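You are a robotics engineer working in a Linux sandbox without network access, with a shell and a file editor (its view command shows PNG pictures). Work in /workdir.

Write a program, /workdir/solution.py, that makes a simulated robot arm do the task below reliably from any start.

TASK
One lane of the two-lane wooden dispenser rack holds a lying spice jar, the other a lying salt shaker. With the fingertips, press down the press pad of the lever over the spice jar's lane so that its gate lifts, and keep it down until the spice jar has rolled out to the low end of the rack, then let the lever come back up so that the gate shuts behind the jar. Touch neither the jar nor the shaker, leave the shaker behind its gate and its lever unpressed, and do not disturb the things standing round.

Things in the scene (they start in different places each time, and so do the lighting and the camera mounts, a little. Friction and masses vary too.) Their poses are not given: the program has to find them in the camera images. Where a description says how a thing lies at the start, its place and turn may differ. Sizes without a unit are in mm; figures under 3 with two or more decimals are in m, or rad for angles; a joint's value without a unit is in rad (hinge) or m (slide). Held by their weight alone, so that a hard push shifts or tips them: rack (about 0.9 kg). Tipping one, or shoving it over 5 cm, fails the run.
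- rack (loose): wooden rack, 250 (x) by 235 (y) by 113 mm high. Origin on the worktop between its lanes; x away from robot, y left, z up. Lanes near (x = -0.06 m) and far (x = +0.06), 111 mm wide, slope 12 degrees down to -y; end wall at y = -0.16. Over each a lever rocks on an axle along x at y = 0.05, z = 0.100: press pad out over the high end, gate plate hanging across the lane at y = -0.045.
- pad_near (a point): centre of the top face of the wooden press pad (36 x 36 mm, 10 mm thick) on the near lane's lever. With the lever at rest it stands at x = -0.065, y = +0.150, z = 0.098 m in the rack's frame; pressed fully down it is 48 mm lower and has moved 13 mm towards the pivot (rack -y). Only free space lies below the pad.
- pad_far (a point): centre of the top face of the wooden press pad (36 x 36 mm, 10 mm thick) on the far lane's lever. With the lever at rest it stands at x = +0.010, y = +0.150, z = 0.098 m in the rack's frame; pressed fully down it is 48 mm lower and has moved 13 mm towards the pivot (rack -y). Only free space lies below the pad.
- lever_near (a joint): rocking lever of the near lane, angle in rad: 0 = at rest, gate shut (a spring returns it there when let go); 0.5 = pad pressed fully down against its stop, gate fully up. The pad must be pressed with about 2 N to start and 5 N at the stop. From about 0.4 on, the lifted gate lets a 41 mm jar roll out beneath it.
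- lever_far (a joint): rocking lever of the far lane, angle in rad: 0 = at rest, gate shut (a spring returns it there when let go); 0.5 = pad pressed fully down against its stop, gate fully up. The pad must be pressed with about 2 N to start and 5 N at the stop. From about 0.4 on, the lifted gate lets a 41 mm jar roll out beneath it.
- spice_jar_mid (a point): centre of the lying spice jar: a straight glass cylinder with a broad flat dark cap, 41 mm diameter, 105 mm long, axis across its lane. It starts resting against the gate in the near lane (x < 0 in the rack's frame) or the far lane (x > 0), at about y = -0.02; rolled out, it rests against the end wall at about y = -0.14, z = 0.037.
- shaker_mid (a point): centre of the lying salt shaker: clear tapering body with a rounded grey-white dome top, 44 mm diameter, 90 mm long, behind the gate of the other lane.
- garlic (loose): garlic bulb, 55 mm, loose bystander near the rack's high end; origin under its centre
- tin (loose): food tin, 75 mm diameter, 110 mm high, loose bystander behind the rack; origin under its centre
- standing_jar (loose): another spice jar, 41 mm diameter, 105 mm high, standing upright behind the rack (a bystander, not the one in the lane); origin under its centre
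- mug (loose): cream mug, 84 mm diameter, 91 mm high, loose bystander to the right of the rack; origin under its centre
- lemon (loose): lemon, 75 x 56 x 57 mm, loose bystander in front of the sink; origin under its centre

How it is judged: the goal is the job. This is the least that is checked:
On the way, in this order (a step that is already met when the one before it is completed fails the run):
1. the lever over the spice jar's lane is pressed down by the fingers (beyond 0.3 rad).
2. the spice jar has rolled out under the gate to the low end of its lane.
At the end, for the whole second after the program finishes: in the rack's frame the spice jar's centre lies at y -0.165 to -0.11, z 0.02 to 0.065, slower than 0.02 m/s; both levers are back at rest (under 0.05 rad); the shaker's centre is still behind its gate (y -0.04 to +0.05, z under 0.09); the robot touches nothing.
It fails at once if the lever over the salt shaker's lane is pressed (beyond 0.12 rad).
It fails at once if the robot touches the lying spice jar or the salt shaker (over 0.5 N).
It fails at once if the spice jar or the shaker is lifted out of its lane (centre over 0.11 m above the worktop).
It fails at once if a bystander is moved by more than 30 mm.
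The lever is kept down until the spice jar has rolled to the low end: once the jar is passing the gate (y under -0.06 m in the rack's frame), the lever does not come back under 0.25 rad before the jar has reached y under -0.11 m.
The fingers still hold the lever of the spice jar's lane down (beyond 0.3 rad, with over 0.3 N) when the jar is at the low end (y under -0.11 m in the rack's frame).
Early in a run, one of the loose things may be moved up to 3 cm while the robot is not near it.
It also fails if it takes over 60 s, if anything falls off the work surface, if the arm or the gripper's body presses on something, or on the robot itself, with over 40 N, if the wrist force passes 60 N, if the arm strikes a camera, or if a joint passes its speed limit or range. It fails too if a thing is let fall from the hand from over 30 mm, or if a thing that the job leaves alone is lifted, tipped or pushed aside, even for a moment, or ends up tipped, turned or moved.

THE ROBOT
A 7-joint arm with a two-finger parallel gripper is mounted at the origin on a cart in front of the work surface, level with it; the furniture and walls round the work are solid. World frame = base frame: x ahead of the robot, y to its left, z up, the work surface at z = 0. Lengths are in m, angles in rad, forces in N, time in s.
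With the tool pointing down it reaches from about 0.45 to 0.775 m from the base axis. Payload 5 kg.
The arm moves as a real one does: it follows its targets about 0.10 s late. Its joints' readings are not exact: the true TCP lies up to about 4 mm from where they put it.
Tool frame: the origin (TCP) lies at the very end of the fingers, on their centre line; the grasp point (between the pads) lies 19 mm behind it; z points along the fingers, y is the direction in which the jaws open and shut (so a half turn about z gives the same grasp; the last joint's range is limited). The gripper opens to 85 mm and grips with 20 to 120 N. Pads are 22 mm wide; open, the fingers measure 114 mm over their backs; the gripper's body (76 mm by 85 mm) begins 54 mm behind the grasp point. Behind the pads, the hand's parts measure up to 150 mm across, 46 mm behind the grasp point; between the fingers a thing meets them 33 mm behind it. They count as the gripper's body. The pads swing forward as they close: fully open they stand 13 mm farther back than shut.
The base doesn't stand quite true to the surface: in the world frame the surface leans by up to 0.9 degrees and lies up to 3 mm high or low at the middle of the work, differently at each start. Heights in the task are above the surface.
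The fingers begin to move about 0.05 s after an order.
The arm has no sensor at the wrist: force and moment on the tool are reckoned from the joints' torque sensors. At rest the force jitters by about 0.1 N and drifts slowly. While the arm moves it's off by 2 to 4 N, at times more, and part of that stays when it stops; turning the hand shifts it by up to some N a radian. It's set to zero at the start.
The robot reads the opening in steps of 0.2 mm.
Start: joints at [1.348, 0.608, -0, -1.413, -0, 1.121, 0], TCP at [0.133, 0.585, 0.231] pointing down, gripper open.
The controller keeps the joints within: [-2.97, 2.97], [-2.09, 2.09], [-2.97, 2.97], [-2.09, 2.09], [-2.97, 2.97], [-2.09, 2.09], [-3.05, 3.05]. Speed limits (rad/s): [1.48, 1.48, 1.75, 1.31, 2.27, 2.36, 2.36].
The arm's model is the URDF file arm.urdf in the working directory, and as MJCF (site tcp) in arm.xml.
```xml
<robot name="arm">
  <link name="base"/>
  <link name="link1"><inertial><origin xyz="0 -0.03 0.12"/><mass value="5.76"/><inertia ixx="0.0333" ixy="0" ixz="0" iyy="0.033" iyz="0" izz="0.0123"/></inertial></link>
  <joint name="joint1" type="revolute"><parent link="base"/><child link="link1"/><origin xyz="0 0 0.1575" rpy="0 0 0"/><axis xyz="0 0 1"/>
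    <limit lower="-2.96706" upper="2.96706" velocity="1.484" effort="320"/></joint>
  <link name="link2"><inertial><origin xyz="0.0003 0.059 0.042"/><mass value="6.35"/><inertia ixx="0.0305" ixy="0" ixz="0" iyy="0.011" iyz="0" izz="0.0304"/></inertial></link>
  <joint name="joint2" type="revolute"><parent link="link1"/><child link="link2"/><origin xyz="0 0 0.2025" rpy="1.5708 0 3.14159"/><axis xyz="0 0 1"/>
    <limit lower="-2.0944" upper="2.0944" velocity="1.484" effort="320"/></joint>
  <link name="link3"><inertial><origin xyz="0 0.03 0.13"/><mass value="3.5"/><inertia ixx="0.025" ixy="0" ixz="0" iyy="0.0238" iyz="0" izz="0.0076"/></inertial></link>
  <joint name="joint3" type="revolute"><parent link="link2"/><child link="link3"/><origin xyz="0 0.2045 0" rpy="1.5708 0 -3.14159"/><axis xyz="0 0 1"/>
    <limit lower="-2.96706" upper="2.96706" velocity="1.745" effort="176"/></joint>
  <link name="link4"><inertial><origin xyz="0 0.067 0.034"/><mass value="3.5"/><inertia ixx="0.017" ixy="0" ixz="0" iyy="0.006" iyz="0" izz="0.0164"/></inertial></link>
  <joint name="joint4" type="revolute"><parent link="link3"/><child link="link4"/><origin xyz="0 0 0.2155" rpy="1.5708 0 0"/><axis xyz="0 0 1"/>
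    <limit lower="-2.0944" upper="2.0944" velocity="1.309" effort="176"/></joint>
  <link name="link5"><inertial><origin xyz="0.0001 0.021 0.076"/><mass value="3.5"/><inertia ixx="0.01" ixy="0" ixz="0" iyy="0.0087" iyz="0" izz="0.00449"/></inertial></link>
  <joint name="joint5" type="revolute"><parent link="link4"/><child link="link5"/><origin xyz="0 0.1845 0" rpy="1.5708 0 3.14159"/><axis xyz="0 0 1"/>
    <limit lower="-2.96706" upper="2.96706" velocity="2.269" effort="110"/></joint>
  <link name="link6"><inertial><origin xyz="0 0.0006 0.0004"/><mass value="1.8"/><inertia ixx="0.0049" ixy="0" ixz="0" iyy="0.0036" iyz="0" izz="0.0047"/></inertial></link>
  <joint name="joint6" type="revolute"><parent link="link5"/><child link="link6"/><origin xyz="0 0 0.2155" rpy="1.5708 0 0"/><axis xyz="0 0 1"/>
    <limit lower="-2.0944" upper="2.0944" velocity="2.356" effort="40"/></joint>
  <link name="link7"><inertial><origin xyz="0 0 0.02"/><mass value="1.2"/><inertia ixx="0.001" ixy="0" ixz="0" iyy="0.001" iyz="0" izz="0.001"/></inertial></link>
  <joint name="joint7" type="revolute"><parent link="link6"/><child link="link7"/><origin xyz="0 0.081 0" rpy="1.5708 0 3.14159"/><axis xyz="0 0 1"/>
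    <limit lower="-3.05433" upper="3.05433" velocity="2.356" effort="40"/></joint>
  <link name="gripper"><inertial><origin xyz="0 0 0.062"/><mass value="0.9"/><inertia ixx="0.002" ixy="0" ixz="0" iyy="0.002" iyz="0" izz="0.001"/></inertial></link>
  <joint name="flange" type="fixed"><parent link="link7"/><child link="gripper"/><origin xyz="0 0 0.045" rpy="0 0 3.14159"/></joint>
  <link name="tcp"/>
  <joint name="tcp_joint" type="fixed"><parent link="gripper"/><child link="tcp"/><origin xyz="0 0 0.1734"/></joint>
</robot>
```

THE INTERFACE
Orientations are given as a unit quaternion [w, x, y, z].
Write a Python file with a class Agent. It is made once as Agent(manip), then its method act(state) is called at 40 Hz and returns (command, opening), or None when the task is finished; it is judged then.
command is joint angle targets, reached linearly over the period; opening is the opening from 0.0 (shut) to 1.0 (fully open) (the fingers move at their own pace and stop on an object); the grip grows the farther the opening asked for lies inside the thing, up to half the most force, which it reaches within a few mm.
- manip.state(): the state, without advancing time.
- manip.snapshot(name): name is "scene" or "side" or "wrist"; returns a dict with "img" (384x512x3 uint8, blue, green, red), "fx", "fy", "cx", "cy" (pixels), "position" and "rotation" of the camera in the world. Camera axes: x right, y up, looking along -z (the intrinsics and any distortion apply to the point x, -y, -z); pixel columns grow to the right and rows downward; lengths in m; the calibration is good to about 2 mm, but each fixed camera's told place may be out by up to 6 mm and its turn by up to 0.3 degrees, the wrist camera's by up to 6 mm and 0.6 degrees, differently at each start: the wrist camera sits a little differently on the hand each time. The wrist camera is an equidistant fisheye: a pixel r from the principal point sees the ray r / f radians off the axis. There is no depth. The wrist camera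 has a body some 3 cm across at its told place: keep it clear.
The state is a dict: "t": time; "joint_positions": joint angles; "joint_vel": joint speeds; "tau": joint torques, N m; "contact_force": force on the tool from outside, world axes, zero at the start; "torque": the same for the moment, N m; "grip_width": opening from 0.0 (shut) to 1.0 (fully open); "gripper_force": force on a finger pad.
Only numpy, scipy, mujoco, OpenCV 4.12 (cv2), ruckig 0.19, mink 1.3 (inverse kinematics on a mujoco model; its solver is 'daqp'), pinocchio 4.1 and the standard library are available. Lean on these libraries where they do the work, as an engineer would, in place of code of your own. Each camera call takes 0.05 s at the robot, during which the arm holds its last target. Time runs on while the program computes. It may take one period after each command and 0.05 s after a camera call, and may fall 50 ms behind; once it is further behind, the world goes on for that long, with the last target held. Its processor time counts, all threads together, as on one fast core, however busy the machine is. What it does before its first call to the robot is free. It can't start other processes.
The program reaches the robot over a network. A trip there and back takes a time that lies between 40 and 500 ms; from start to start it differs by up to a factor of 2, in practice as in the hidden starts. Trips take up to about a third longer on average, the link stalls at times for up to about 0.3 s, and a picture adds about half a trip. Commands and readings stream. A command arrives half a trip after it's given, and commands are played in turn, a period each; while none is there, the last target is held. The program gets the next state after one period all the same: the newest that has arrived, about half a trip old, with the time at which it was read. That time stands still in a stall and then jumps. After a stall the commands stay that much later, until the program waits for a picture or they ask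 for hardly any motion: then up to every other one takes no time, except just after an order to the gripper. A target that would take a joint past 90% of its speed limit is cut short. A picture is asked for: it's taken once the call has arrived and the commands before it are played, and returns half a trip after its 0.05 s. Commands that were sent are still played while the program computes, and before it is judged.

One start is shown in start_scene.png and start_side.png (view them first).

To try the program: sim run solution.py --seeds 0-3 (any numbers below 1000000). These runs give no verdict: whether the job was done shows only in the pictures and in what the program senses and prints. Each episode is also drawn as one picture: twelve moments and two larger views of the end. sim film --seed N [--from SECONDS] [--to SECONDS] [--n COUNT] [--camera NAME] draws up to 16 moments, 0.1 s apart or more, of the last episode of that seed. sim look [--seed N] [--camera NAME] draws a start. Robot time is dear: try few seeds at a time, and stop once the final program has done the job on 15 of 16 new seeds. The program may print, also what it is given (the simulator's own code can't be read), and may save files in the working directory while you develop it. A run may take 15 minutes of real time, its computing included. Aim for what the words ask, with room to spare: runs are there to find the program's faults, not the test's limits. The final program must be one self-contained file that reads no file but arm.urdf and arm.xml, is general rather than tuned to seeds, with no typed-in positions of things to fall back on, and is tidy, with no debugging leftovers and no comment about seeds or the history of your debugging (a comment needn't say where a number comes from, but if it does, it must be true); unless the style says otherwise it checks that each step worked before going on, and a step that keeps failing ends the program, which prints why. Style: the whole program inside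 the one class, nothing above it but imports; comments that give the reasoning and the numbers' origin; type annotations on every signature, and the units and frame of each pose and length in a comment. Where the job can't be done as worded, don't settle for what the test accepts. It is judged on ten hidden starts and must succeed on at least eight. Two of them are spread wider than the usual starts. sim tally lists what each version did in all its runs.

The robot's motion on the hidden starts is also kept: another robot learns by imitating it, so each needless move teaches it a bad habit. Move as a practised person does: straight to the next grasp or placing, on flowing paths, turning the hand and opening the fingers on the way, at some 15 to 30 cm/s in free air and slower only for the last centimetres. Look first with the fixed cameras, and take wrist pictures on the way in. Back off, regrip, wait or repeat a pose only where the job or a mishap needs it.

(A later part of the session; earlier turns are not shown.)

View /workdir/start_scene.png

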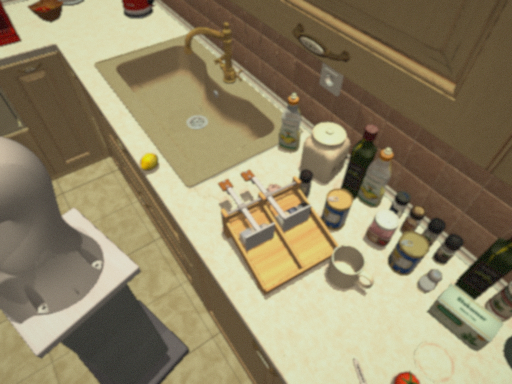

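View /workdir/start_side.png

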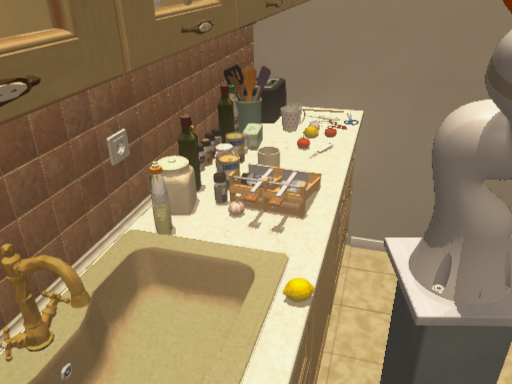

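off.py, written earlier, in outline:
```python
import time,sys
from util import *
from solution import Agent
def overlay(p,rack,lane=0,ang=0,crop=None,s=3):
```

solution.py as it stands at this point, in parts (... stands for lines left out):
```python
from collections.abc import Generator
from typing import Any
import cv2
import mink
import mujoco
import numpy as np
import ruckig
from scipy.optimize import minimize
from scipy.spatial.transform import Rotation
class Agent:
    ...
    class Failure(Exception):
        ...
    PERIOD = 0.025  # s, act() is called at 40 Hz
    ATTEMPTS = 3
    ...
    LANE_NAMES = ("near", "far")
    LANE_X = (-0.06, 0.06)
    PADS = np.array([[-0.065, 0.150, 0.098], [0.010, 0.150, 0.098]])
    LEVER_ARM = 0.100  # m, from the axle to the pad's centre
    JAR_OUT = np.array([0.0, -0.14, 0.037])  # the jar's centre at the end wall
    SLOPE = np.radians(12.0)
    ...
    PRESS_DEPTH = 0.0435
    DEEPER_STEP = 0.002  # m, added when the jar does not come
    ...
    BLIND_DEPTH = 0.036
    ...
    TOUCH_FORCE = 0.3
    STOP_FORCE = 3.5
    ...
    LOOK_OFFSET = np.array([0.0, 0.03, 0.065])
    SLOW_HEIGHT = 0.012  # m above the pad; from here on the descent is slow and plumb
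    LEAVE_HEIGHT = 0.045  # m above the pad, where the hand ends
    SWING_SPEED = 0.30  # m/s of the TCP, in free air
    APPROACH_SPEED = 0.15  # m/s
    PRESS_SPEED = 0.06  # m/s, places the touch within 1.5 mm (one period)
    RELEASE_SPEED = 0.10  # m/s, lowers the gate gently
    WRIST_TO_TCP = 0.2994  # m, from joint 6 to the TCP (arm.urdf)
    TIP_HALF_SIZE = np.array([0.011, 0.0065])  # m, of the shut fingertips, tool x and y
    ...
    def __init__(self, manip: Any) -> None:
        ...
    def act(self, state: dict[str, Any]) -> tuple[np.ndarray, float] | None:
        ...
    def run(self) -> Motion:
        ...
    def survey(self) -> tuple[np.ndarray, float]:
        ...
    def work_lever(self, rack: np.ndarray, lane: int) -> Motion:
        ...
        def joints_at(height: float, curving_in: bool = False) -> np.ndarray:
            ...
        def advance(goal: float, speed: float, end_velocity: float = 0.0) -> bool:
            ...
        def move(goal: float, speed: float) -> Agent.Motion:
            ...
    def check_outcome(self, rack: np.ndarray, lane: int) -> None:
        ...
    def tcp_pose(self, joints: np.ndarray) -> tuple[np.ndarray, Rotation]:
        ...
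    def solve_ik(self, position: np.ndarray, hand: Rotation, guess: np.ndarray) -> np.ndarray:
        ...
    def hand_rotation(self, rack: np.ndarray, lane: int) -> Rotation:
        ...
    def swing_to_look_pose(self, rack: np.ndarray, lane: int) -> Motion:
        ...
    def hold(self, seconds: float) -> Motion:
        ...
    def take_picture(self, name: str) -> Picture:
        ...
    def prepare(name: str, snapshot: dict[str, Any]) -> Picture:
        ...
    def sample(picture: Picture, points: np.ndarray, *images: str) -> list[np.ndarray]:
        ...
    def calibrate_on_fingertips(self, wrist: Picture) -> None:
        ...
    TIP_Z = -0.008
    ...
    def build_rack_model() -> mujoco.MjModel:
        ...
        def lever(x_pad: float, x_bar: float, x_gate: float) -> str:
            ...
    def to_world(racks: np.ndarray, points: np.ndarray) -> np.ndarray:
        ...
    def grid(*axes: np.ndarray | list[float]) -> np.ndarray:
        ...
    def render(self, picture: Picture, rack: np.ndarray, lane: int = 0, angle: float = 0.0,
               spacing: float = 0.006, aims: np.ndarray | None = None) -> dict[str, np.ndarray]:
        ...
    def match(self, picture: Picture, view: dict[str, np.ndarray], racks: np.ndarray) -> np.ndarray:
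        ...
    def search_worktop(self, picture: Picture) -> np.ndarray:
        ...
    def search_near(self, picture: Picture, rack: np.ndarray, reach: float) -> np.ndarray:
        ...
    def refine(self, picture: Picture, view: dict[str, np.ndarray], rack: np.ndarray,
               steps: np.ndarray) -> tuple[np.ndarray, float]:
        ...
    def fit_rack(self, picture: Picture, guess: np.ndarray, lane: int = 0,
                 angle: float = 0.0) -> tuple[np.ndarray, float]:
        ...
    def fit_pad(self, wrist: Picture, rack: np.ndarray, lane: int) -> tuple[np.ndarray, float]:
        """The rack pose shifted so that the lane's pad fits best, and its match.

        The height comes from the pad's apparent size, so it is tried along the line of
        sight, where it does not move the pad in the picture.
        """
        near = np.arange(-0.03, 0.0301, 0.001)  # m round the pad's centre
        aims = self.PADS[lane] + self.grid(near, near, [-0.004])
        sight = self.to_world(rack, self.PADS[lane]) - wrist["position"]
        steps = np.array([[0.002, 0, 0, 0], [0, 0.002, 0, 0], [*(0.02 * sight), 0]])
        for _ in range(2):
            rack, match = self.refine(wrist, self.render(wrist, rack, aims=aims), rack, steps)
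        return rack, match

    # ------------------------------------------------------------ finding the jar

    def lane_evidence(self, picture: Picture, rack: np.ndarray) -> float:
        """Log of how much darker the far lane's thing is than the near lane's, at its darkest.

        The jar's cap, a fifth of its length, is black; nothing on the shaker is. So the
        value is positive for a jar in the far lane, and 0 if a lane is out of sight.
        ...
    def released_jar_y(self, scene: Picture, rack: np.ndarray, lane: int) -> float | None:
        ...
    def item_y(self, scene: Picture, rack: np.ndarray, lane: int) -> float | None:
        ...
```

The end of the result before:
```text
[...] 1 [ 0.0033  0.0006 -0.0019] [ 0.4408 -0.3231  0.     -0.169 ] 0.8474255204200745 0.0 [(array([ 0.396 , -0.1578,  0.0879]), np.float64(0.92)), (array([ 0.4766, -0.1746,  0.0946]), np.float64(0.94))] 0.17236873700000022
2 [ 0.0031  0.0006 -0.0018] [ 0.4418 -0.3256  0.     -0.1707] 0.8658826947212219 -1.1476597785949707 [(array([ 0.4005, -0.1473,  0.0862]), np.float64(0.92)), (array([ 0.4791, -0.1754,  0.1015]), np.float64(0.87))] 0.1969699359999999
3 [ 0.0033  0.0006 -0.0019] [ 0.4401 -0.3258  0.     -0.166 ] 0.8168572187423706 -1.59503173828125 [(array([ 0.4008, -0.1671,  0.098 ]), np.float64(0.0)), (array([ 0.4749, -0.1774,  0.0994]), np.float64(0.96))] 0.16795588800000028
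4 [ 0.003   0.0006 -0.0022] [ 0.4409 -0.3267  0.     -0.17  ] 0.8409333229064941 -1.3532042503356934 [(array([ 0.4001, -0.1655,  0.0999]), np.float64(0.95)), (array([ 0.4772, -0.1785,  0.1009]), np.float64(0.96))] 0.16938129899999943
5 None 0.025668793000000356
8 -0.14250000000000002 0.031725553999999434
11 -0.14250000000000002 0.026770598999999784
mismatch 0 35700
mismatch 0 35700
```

```bash
cd /workdir; python - <<'E'
s=open('solution.py').read()
a=s.index('        """The rack pose shifted so that');b=s.index('    # ------------------------------------------------------------ finding the jar')
s=s[:a]+'''        """The rack pose adjusted to put the lane's pad in its exact place, and the match.

        The worktop's height is uncertain by some mm, which in this slanted view would
        shift the pad sideways. So the height is first taken from the rack's apparent
        size, by sliding the rack along the line of sight. Then the pad alone is fitted.
        """
        sight = self.to_world(rack, self.PADS[lane]) - wrist["position"]
        steps = np.diag([0.002, 0.002, 0.0, 0.01])
        steps[2, :3] = 0.02 * sight
        rack, _ = self.refine(wrist, self.render(wrist, rack, spacing=0.004), rack, steps)
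        near = np.arange(-0.03, 0.0301, 0.001)  # m round the pad's centre
        aims = self.PADS[lane] + self.grid(near, near, [-0.004])
        return self.refine(wrist, self.render(wrist, rack, aims=aims), rack, steps[:2])

'''+s[b:]
open('solution.py','w').write(s)
E
OMP_NUM_THREADS=1 python off.py | tail -10; python mkdbg.py; sim run dbg.py --seeds 0-3
```

```text
0 [ 0.003   0.0006 -0.0022] [ 0.4405 -0.3255  0.     -0.1703] 0.8894979357719421 -1.0132765769958496 [(array([ 0.4011, -0.1658,  0.0996]), np.float64(0.92)), (array([ 0.4767, -0.1787,  0.0994]), np.float64(0.94))] 0.19191364800000033
1 [ 0.0033  0.0006 -0.0019] [ 0.4408 -0.3231  0.     -0.169 ] 0.8474255204200745 0.0 [(array([ 0.4024, -0.1646,  0.1017]), np.float64(0.89)), (array([ 0.4776, -0.1776,  0.1017]), np.float64(0.93))] 0.21073659000000022
2 [ 0.0031  0.0006 -0.0018] [ 0.4418 -0.3256  0.     -0.1707] 0.8658826947212219 -1.1476597785949707 [(array([ 0.4039, -0.1638,  0.1018]), np.float64(0.88)), (array([ 0.4793, -0.1762,  0.1022]), np.float64(0.87))] 0.2253231360000001
3 [ 0.0033  0.0006 -0.0019] [ 0.4401 -0.3258  0.     -0.166 ] 0.8168572187423706 -1.59503173828125 [(array([ 0.3999, -0.1661,  0.0969]), np.float64(0.0)), (array([ 0.4746, -0.1774,  0.0987]), np.float64(0.96))] 0.19416056599999987
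4 [ 0.003   0.0006 -0.0022] [ 0.4409 -0.3267  0.     -0.17  ] 0.8409333229064941 -1.3532042503356934 [(array([ 0.4012, -0.1655,  0.1008]), np.float64(0.96)), (array([ 0.4772, -0.1784,  0.1008]), np.float64(0.96))] 0.232751076
5 None 0.025125115999999892
8 -0.14250000000000002 0.02918301199999984
11 -0.14250000000000002 0.025926432999999527
mismatch 0 35700
mismatch 0 35700
seed 0: ran (10.66 s, 0.56 s of it while the program computed)
  peaks (forces smoothed over 0.04 s; joint_speed as a share of its limit): {'wrist_N': 5.59, 'joint_speed': 0.35}
  printed:
    t0.72 rack [ 0.4453 -0.3203  0.     -0.1612] 0.88
      ev -0.31
    t1.11 rack [ 0.4424 -0.311   0.     -0.1612] 0.87
      ev -0.93
    cal [ 0.003  -0.0006  0.0017]
    t5.16 rack [ 0.441  -0.3256  0.     -0.1715] 0.88
      ev -0.90
    pad [ 0.4393 -0.3249  0.0018 -0.1716] [ 0.4009 -0.166   0.0998] 0.92 corner 0.0028
    t7.69 rack [ 0.4445 -0.3228  0.0018 -0.1608] 0.81
      y -0.14250000000000002
    t9.24 rack [ 0.4445 -0.3234  0.0018 -0.1557] 0.79
      y -0.14
      y None
    Done: the jar has rolled out of the near lane.
    file 3456
    touch z 0.1049..0.1034 f0 1.17 depth 0.0434 fmax 2.20 fbottom 2.16 q4max 1.95
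seed 1: ran (11.11 s, 0.57 s of it while the program computed)
  peaks (forces smoothed over 0.04 s; joint_speed as a share of its limit): {'wrist_N': 5.02, 'joint_speed': 0.32}
  printed:
    t0.72 rack [ 0.4826 -0.3689  0.     -0.2686] 0.91
      ev 0.52
    t1.10 rack [ 0.4779 -0.3709  0.     -0.2735] 0.89
      ev 0.93
    cal [0.0026 0.0051 0.0009]
    t5.57 rack [ 0.4753 -0.3716  0.     -0.2851] 0.83
      ev 0.37
    pad [ 0.4764 -0.3693  0.0019 -0.2897] [ 0.5288 -0.2284  0.0999] 0.95 corner 0.0021
    t8.13 rack [ 0.4821 -0.3696  0.0019 -0.2746] 0.80
      y -0.14250000000000002
    t9.70 rack [ 0.4811 -0.3696  0.0019 -0.2762] 0.81
      y -0.14250000000000002
      y None
    Done: the jar has rolled out of the far lane.
    file 23089
    touch z 0.1005..0.0990 f0 1.00 depth 0.0434 fmax 2.19 fbottom 2.18 q4max 1.68
seed 2: ran (11.57 s, 0.68 s of it while the program computed)
  peaks (forces smoothed over 0.04 s; joint_speed as a share of its limit): {'wrist_N': 5.76, 'joint_speed': 0.32}
  printed:
    t0.83 rack [ 0.4715 -0.3826  0.     -0.3558] 0.89
      ev 0.49
    t1.28 rack [ 0.4827 -0.3643  0.     -0.3611] 0.88
      ev 0.92
    cal [0.0034 0.001  0.0018]
    t5.87 rack [ 0.4713 -0.3867  0.     -0.3791] 0.81
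      ev 1.19
    pad [ 0.4676 -0.3891 -0.0044 -0.3823] [ 0.5328 -0.2537  0.0936] 0.94 corner 0.0022
    t8.47 rack [ 0.4739 -0.3811 -0.0044 -0.3513] 0.82
      y -0.14250000000000002
    t10.07 rack [ 0.4733 -0.3811 -0.0044 -0.3621] 0.81
      y -0.14
      y None
    Done: the jar has rolled out of the far lane.
    file 10593
    touch z 0.1011..0.0996 f0 1.33 depth 0.0433 fmax 2.21 fbottom 2.18 q4max 1.65
seed 3: ran (12.34 s, 0.21 s of it while the program computed)
  peaks (forces smoothed over 0.04 s; joint_speed as a share of its limit): {'wrist_N': 5.96, 'joint_speed': 0.33}
  printed:
    t0.59 rack [ 0.4607 -0.4026  0.     -0.2328] 0.90
      ev 0.57
    t1.23 rack [ 0.4602 -0.4048  0.     -0.2482] 0.88
      ev 1.01
    cal [0.001  0.0006 0.0005]
    t5.99 rack [ 0.4597 -0.4018  0.     -0.2653] 0.80
      ev 0.92
    pad [ 0.4572 -0.403  -0.003  -0.2625] [ 0.5058 -0.2608  0.095 ] 0.89 corner 0.0013
    t9.03 rack [ 0.4625 -0.4024 -0.003  -0.2339] 0.81
      y -0.14250000000000002
    t10.84 rack [ 0.4621 -0.4022 -0.003  -0.2342] 0.81
      y -0.14250000000000002
      y None
    Done: the jar has rolled out of the far lane.
    file 11497
    touch z 0.0974..0.0955 f0 1.04 depth 0.0434 fmax 2.24 fbottom 2.22 q4max 1.64
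seed 0 drawn, picture: /workdir/pics/film_13_0.png
seed 1 drawn, picture: /workdir/pics/film_13_1.png
seed 2 drawn, picture: /workdir/pics/film_13_2.png
seed 3 drawn, picture: /workdir/pics/film_13_3.png
4 run
```

View /workdir/pics/film_13_1.png

```bash
cd /workdir; cat > view.py <<'E'
from off import *
W=[]
for k in sys.argv[1:]:
    d=load('r'+k)
    n,c,st=[p for p in d['pics'] if p[0]=='wrist'][-1]
    p=A.prepare(n,c)
    class M: pass
    A.manip=M();A.manip.state=lambda:st;A.calibrate_on_fingertips(p)
    W.append(overlay(p,d['rack'],s=2))
while len(W)%2: W.append(0*W[0])
cv2.imwrite('/tmp/z2.png',np.vstack([np.hstack(W[i:i+2]) for i in range(0,len(W),2)]))
E
python view.py 3456 23089 10593 11497; sim film --seed 1 --from 5.5 --to 9.5 --n 12 --camera wrist
```

View /tmp/z2.png

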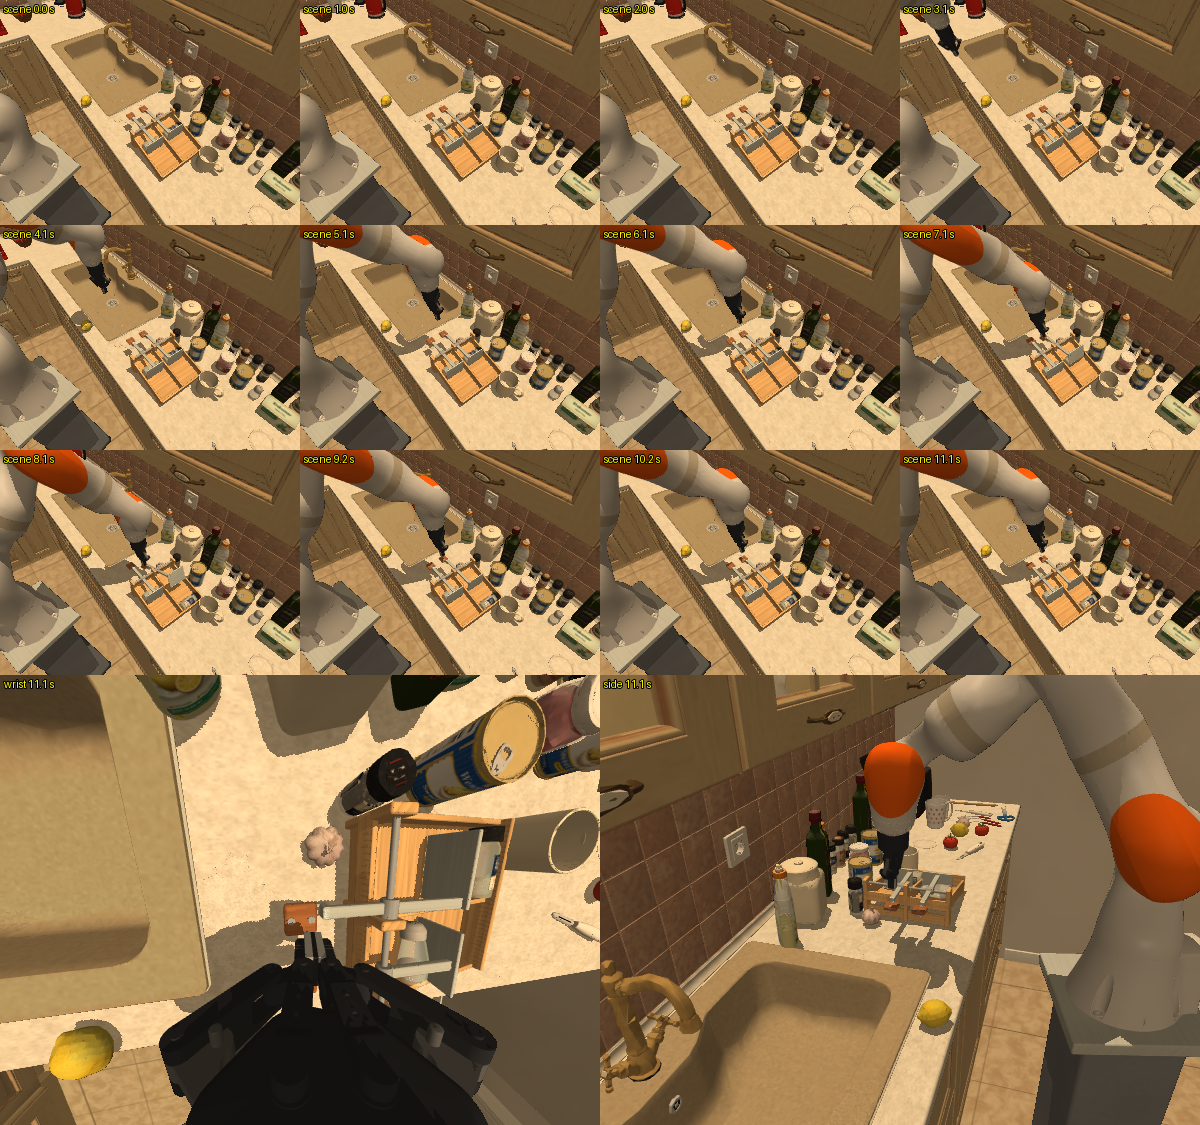

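```text
picture: /workdir/pics/part_0_1.png
```

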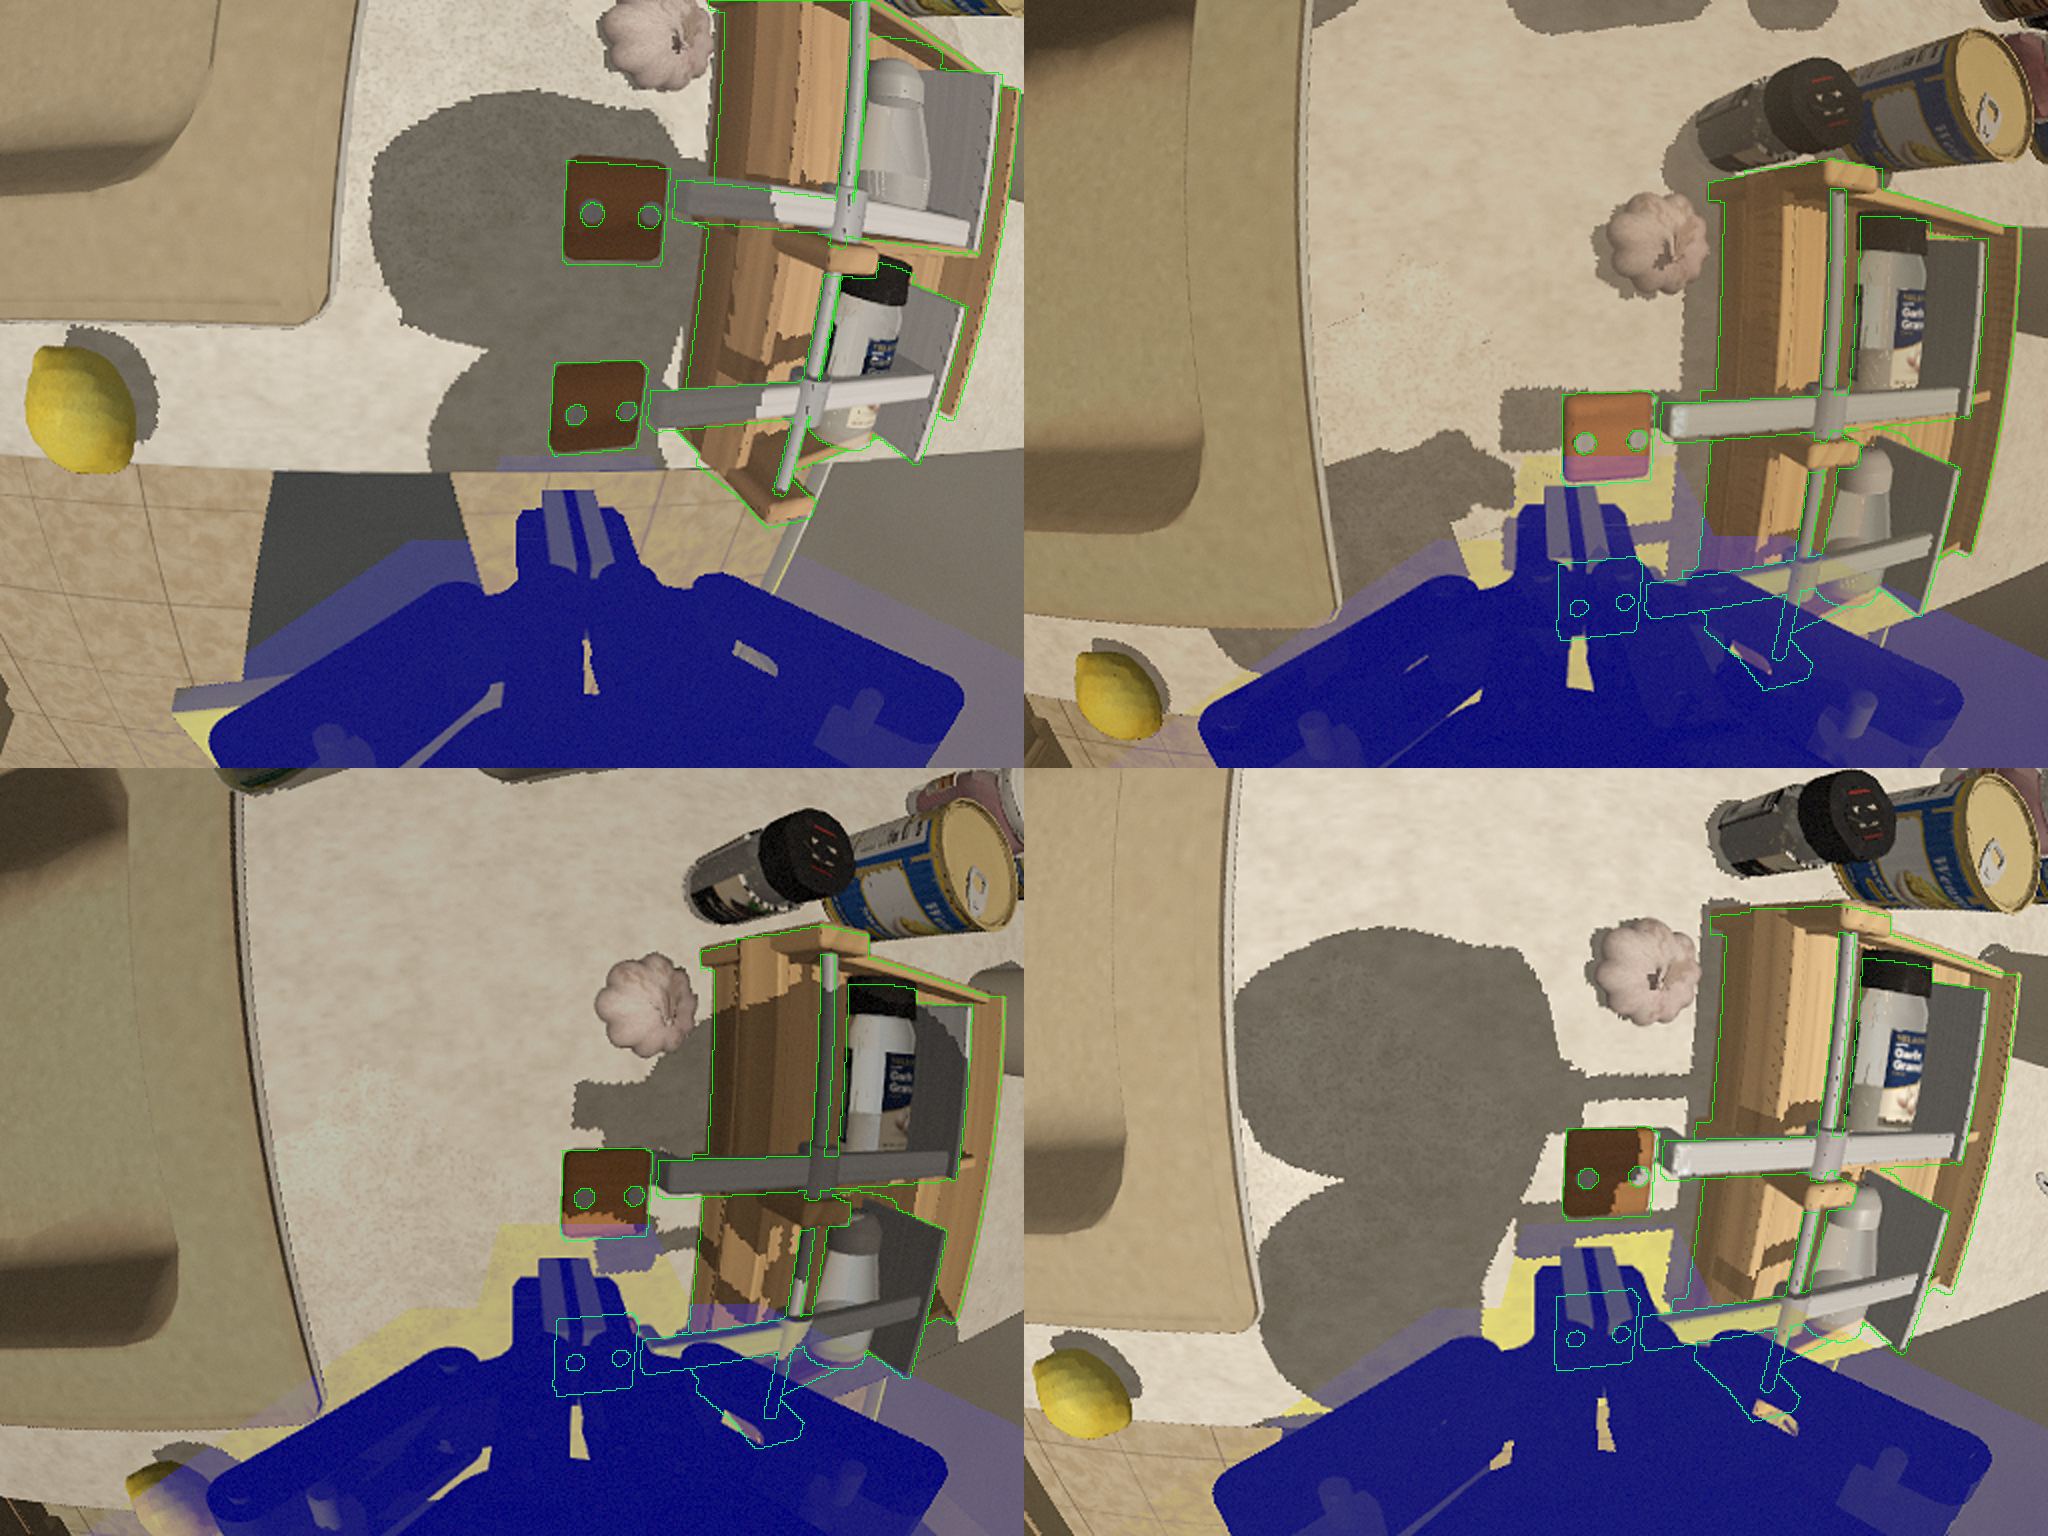

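View /workdir/pics/part_0_1.png

```bash
cd /workdir; cat > ev.py <<'E'
from off import *
import glob
def stats(p,rack):
    aims = A.grid(np.arange(-0.12, 0.12, 0.002), np.arange(-0.06, 0.02, 0.002), [0.063])
    v=A.render(p,rack,aims=aims);b,w,f=A.sample(p,A.to_world(rack,v['points'])[None],'brightness','warmth','free');o=''
    for l in (0,1):
        m=(v['shapes']==l)&(f[0]>.99);o+=' | n%4d'%m.sum()+' %4.0f%4.0f%4.0f%4.0f'%tuple(np.exp(np.percentile(b[0,m],[2,5,50,75])))+' w%5.2f'%(np.percentile(w[0,m],3)-np.median(w[0,m]))
    return o
for f in [f's{i}' for i in range(8)]+[x[5:-4] for x in glob.glob('data/r*.pkl')]:
    d=load(f)
    if f[0]=='s':
        sc=A.prepare('scene',d['scene']);r,m=A.fit_rack(sc,A.search_worktop(sc));sd=A.prepare('side',d['side']);r2,m2=A.fit_rack(sd,A.search_near(sd,r,.024))
        print(f,'scene',stats(sc,r),'   side',stats(sd,r2))
    else:
        n,c,st=[p for p in d['pics'] if p[0]=='wrist'][-1];p=A.prepare(n,c);r,m=A.fit_rack(p,d['rack']);print(f,d['lane'],stats(p,r))
E
python ev.py; python - <<'E'
from off import *
d=load('r23089')
for st,q in d['log'][150::3]: print('%.3f'%st['t'],A.tcp_pose(q)[0],A.tcp_pose(st['joint_positions'])[0],st['contact_force'].round(1),round(st['gripper_force'],2),st['grip_width'])
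E
```

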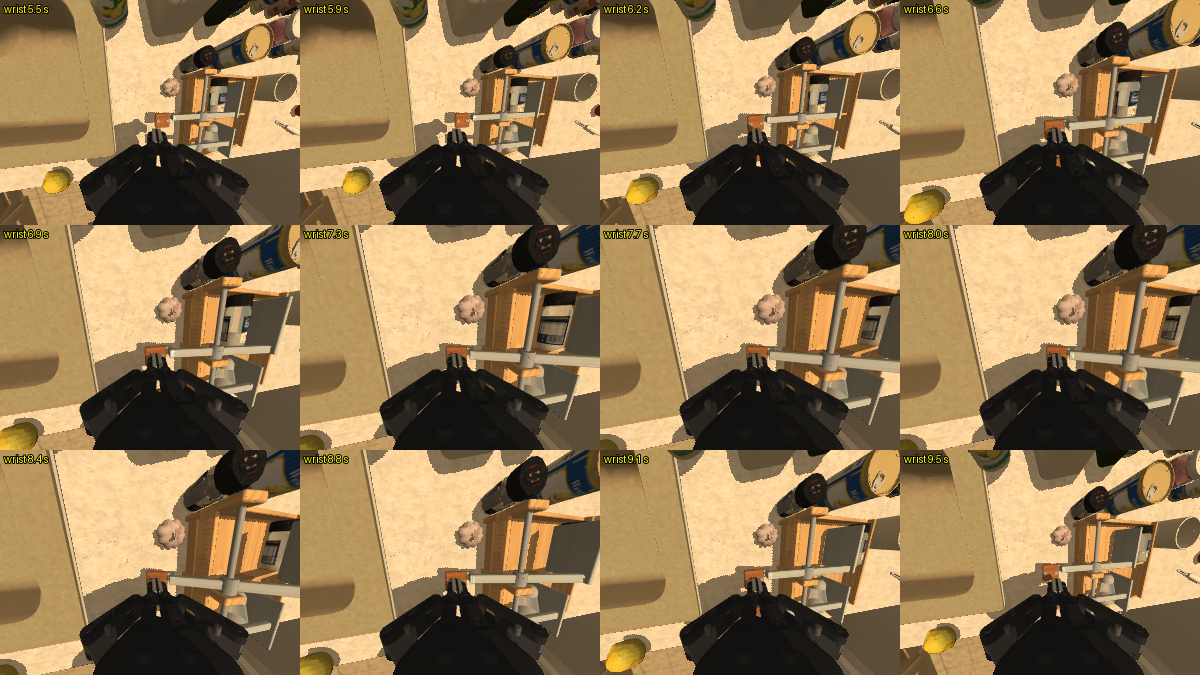

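```text
s0 scene  | n 527   99 109 182 212 w-0.11 | n 542  143 148 193 222 w-0.12    side  | n1374   42  56 168 218 w-0.13 | n1233  135 143 200 220 w-0.04
s1 scene  | n 558  136 142 205 217 w-0.14 | n 588   70  84 166 186 w-0.26    side  | n1192  137 141 190 217 w-0.08 | n1143   42  56 148 181 w-0.25
s2 scene  | n 477  134 147 207 220 w-0.16 | n 496   74  91 156 176 w-0.27    side  | n1163  150 157 205 223 w-0.11 | n1141   51  62 161 190 w-0.24
s3 scene  | n 605  122 132 192 205 w-0.09 | n 610   63  75 146 167 w-0.29    side  | n1174  120 126 178 211 w-0.05 | n1100   37  47 141 173 w-0.29
s4 scene  | n 511   95 104 176 202 w-0.16 | n 542  136 141 189 216 w-0.20    side  | n1250   74  81 139 197 w-0.11 | n1206  123 127 173 191 w-0.14
s5 scene  | n 419   95 101 173 213 w-0.18 | n 457  124 130 193 227 w-0.28    side  | n1216   36  51 135 192 w-0.18 | n1166   96  99 155 181 w-0.18
s6 scene  | n 466   96 106 182 207 w-0.14 | n 503  141 150 201 221 w-0.19    side  | n1217   43  56 141 204 w-0.14 | n1174  127 132 172 195 w-0.10
s7 scene  | n 393  119 125 183 217 w-0.29 | n 418  104 115 157 177 w-0.24    side  | n1200  113 115 162 185 w-0.13 | n1174   52  61 133 149 w-0.23
r3456 0  | n1269   36  42 167 186 w-0.43 | n1410  103 106 171 184 w-0.03
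r10593 1  | n1005   65  66 110 153 w-0.10 | n1327   18  20 111 152 w-0.68
r11497 1  | n1100   97  98 174 193 w-0.04 | n1420   31  40 156 189 w-0.73
r23089 1  | n 954   96  97 150 170 w-0.09 | n1353   66  67 137 165 w-0.33
4.850 [ 0.5406 -0.1965  0.1631] [ 0.5586 -0.1439  0.1665] [-5.2  1.3  1.2] 0.0 0.0
4.925 [ 0.5401 -0.1979  0.163 ] [ 0.5531 -0.1619  0.1654] [-6.2  1.9 -0.5] 0.0 0.0
5.000 [ 0.54  -0.198  0.163] [ 0.5481 -0.1765  0.1644] [-7.1  1.8  0.3] 0.0 0.0
5.592 [ 0.54   -0.1981  0.1629] [ 0.54  -0.198  0.163] [-5.7  4.7  1.1] 0.0 0.0
5.667 [ 0.5392 -0.2003  0.1611] [ 0.54  -0.198  0.163] [-5.8  4.7  1.1] 0.0 0.0
5.742 [ 0.5371 -0.206   0.156 ] [ 0.54  -0.198  0.163] [-5.8  4.7  1.1] 0.0 0.0
5.817 [ 0.5341 -0.2141  0.1476] [ 0.54  -0.198  0.163] [-5.7  4.7  1.1] 0.0 0.0
5.892 [ 0.5313 -0.2217  0.1371] [ 0.54   -0.1981  0.1629] [-5.8  5.2  1.3] 0.0 0.0
5.967 [ 0.5296 -0.2263  0.1269] [ 0.5397 -0.1992  0.162 ] [-6.5  5.6  2.3] 0.0 0.0
6.042 [ 0.529  -0.2281  0.1193] [ 0.5383 -0.203   0.1587] [-5.   4.6  2.5] 0.0 0.0
6.117 [ 0.5288 -0.2284  0.1143] [ 0.536  -0.2096  0.1523] [-6.4  3.6  1.8] 0.0 0.0
6.192 [ 0.5288 -0.2284  0.1098] [ 0.5332 -0.2172  0.1431] [-6.8  3.1  1.2] 0.0 0.0
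6.267 [ 0.5288 -0.2284  0.1053] [ 0.5308 -0.2233  0.133 ] [-7.5  2.5  0.6] 0.0 0.0
6.342 [ 0.5288 -0.2284  0.1008] [ 0.5294 -0.2267  0.1241] [-7.1  1.8  0.1] 0.0 0.0
6.417 [ 0.5288 -0.2286  0.0963] [ 0.5289 -0.228   0.1177] [-6.8  2.8  1.1] 0.0 0.0
6.492 [ 0.5287 -0.2289  0.0918] [ 0.5288 -0.2283  0.1126] [-4.8  1.9  1.2] 0.0 0.0
6.558 [ 0.5285 -0.2295  0.0873] [ 0.5288 -0.2284  0.1085] [-5.   3.8  1.2] 0.0 0.0
6.642 [ 0.5283 -0.2302  0.0828] [ 0.5289 -0.2284  0.1035] [-5.2  3.3  2.2] 0.0 0.0
6.717 [ 0.528  -0.2311  0.0783] [ 0.5288 -0.2285  0.099 ] [-6.6  3.1  3.8] 1.0 -0.0
6.792 [ 0.5277 -0.2323  0.0738] [ 0.5288 -0.2287  0.0945] [-6.3  3.4  3.7] 1.09 -0.0
6.867 [ 0.5273 -0.2337  0.0693] [ 0.5286 -0.2291  0.09  ] [-6.4  4.7  3.8] 1.18 -0.0
6.942 [ 0.5268 -0.2353  0.0648] [ 0.5284 -0.2297  0.0855] [-6.1  4.7  4.6] 1.29 0.0
7.017 [ 0.5263 -0.2371  0.0603] [ 0.5282 -0.2305  0.081 ] [-6.1  3.6  4.7] 1.47 0.0
7.092 [ 0.5258 -0.2386  0.057 ] [ 0.5279 -0.2316  0.0765] [-7.4  3.9  4.6] 1.64 -0.0
7.167 [ 0.5257 -0.239   0.0562] [ 0.5275 -0.2328  0.072 ] [-7.9  4.8  4.2] 1.77 -0.0
7.242 [ 0.5257 -0.239   0.0562] [ 0.5271 -0.2343  0.0675] [-8.   4.7  5.1] 1.95 -0.0
7.317 [ 0.5257 -0.239   0.0562] [ 0.5266 -0.236   0.0631] [-8.2  5.   6.1] 2.07 -0.0
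7.392 [ 0.5257 -0.239   0.0562] [ 0.526  -0.2376  0.0592] [-7.5  3.8  5.2] 2.14 -0.0
7.467 [ 0.5257 -0.239   0.0562] [ 0.5257 -0.2386  0.0571] [-8.4  4.5  4.8] 2.16 -0.0
7.542 [ 0.5257 -0.239   0.0562] [ 0.5257 -0.2389  0.0565] [-8.7  5.   5.7] 2.17 -0.0
7.617 [ 0.5257 -0.239   0.0562] [ 0.5257 -0.239   0.0564] [-8.2  3.6  6.4] 2.18 0.0
7.692 [ 0.5257 -0.239   0.0562] [ 0.5257 -0.2391  0.0564] [-8.1  3.6  6.4] 2.18 0.0
8.158 [ 0.5257 -0.2389  0.0564] [ 0.5257 -0.2391  0.0564] [-7.9  3.7  6.6] 2.18 0.0
8.233 [ 0.526  -0.2381  0.0582] [ 0.5257 -0.2391  0.0564] [-8.   3.6  6.6] 2.18 0.0
8.308 [ 0.5266 -0.2359  0.0632] [ 0.5257 -0.2391  0.0564] [-8.   3.6  6.7] 2.18 0.0
8.383 [ 0.5274 -0.2333  0.0704] [ 0.5257 -0.2391  0.0564] [-8.   3.6  6.6] 2.18 0.0
8.458 [ 0.528  -0.2312  0.0779] [ 0.5257 -0.239   0.0564] [-8.1  3.5  6.3] 2.11 0.0
8.533 [ 0.5285 -0.2297  0.0854] [ 0.5258 -0.2385  0.0574] [-7.9  3.2  4.4] 2.03 0.0
8.608 [ 0.5287 -0.2288  0.0929] [ 0.5262 -0.2371  0.0606] [-7.2  3.4  2.6] 1.86 -0.0
8.683 [ 0.5288 -0.2284  0.1004] [ 0.527  -0.2348  0.0665] [-6.6  2.4  2. ] 1.66 -0.0
8.758 [ 0.5288 -0.2284  0.1079] [ 0.5277 -0.2325  0.0735] [-6.7  3.4  1.3] 1.46 -0.0
8.833 [ 0.5288 -0.2284  0.1154] [ 0.5283 -0.2307  0.081 ] [-7.2  2.1  1.7] 1.23 0.0
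8.908 [ 0.5288 -0.2284  0.1229] [ 0.5287 -0.2295  0.0885] [-6.7  1.6  1. ] 1.0 -0.0
8.983 [ 0.5288 -0.2284  0.1304] [ 0.5289 -0.2288  0.096 ] [-5.8  2.7 -0.3] 0.84 -0.0
9.058 [ 0.5288 -0.2284  0.1378] [ 0.5289 -0.2285  0.1034] [-5.5  2.8 -0.9] 0.0 -0.0
9.133 [ 0.5288 -0.2284  0.1438] [ 0.5289 -0.2285  0.1109] [-6.3  1.7 -0.3] 0.0 0.0
9.208 [ 0.5288 -0.2284  0.1465] [ 0.5289 -0.2284  0.1184] [-6.3  2.8 -0.3] 0.0 0.0
9.283 [ 0.5288 -0.2284  0.1469] [ 0.5289 -0.2284  0.1259] [-7.   3.9 -1.5] 0.0 0.0
```

```bash
cd /workdir; cat > /tmp/a.py <<'E'
import sys; sys.path.insert(0,'/workdir')
from off import *
import glob,mujoco
d=load('s0')
for n,pts in dict(scene=[(250,40),(300,70),(400,115),(480,155)],side=[(0,123),(115,83),(250,30)]).items():
    for p in pts:
        r=ray(d[n],*p);c=d[n]['position'];print(n,p,[round(c[2]+r[2]/r[0]*(x-c[0]),3) for x in(.6,.65,.7,.75)])
for f in glob.glob('data/r*.pkl'):
    e=load(f[5:-4]);n,c,st=[p for p in e['pics'] if p[0]=='scene'][1];p=A.prepare(n,c);l=e['lane']
    an=np.arange(.34,.56,.01);r,_=A.fit_rack(p,A.search_near(p,e['rack'],.016),l,.45)
    m=[A.refine(p,A.render(p,r,l,a,spacing=.003),r,np.diag([.002,.002,0,.01])[[0,1,3]])[1] for a in an]
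    W=[]
    for s,q in e['log']: A.arm.update(q);W.append(A.arm.data.body('link6').xpos.copy())
    W=np.array(W);print(f,'angle',an[np.argmax(m)],'wrist max x',W[W[:,0].argmax()])
cv2.imwrite('/tmp/z.png',np.hstack([cv2.resize(d['scene']['img'][:200,170:],None,fx=3,fy=3),cv2.resize(d['side']['img'][:200,:342],None,fx=3,fy=3)]))
E
python /tmp/a.py; sim film --seed 2 --from 3.5 --to 6 --n 6 --camera side
```

View /tmp/z.png

```text
scene (250, 40) [np.float64(0.468), np.float64(0.437), np.float64(0.405), np.float64(0.374)]
scene (300, 70) [np.float64(0.438), np.float64(0.404), np.float64(0.371), np.float64(0.337)]
scene (400, 115) [np.float64(0.419), np.float64(0.383), np.float64(0.348), np.float64(0.312)]
scene (480, 155) [np.float64(0.398), np.float64(0.361), np.float64(0.324), np.float64(0.286)]
side (0, 123) [np.float64(0.636), np.float64(0.611), np.float64(0.586), np.float64(0.561)]
side (115, 83) [np.float64(0.614), np.float64(0.582), np.float64(0.55), np.float64(0.518)]
side (250, 30) [np.float64(0.377), np.float64(0.269), np.float64(0.16), np.float64(0.051)]
data/r3456.pkl angle 0.47000000000000014 wrist max x [0.4868 0.1013 0.4703]
data/r10593.pkl angle 0.4400000000000001 wrist max x [0.5646 0.0324 0.4718]
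data/r11497.pkl angle 0.49000000000000016 wrist max x [0.5641 0.0324 0.4721]
data/r23089.pkl angle 0.46000000000000013 wrist max x [0.5574 0.0363 0.4706]
picture: /workdir/pics/part_1_2.png
```

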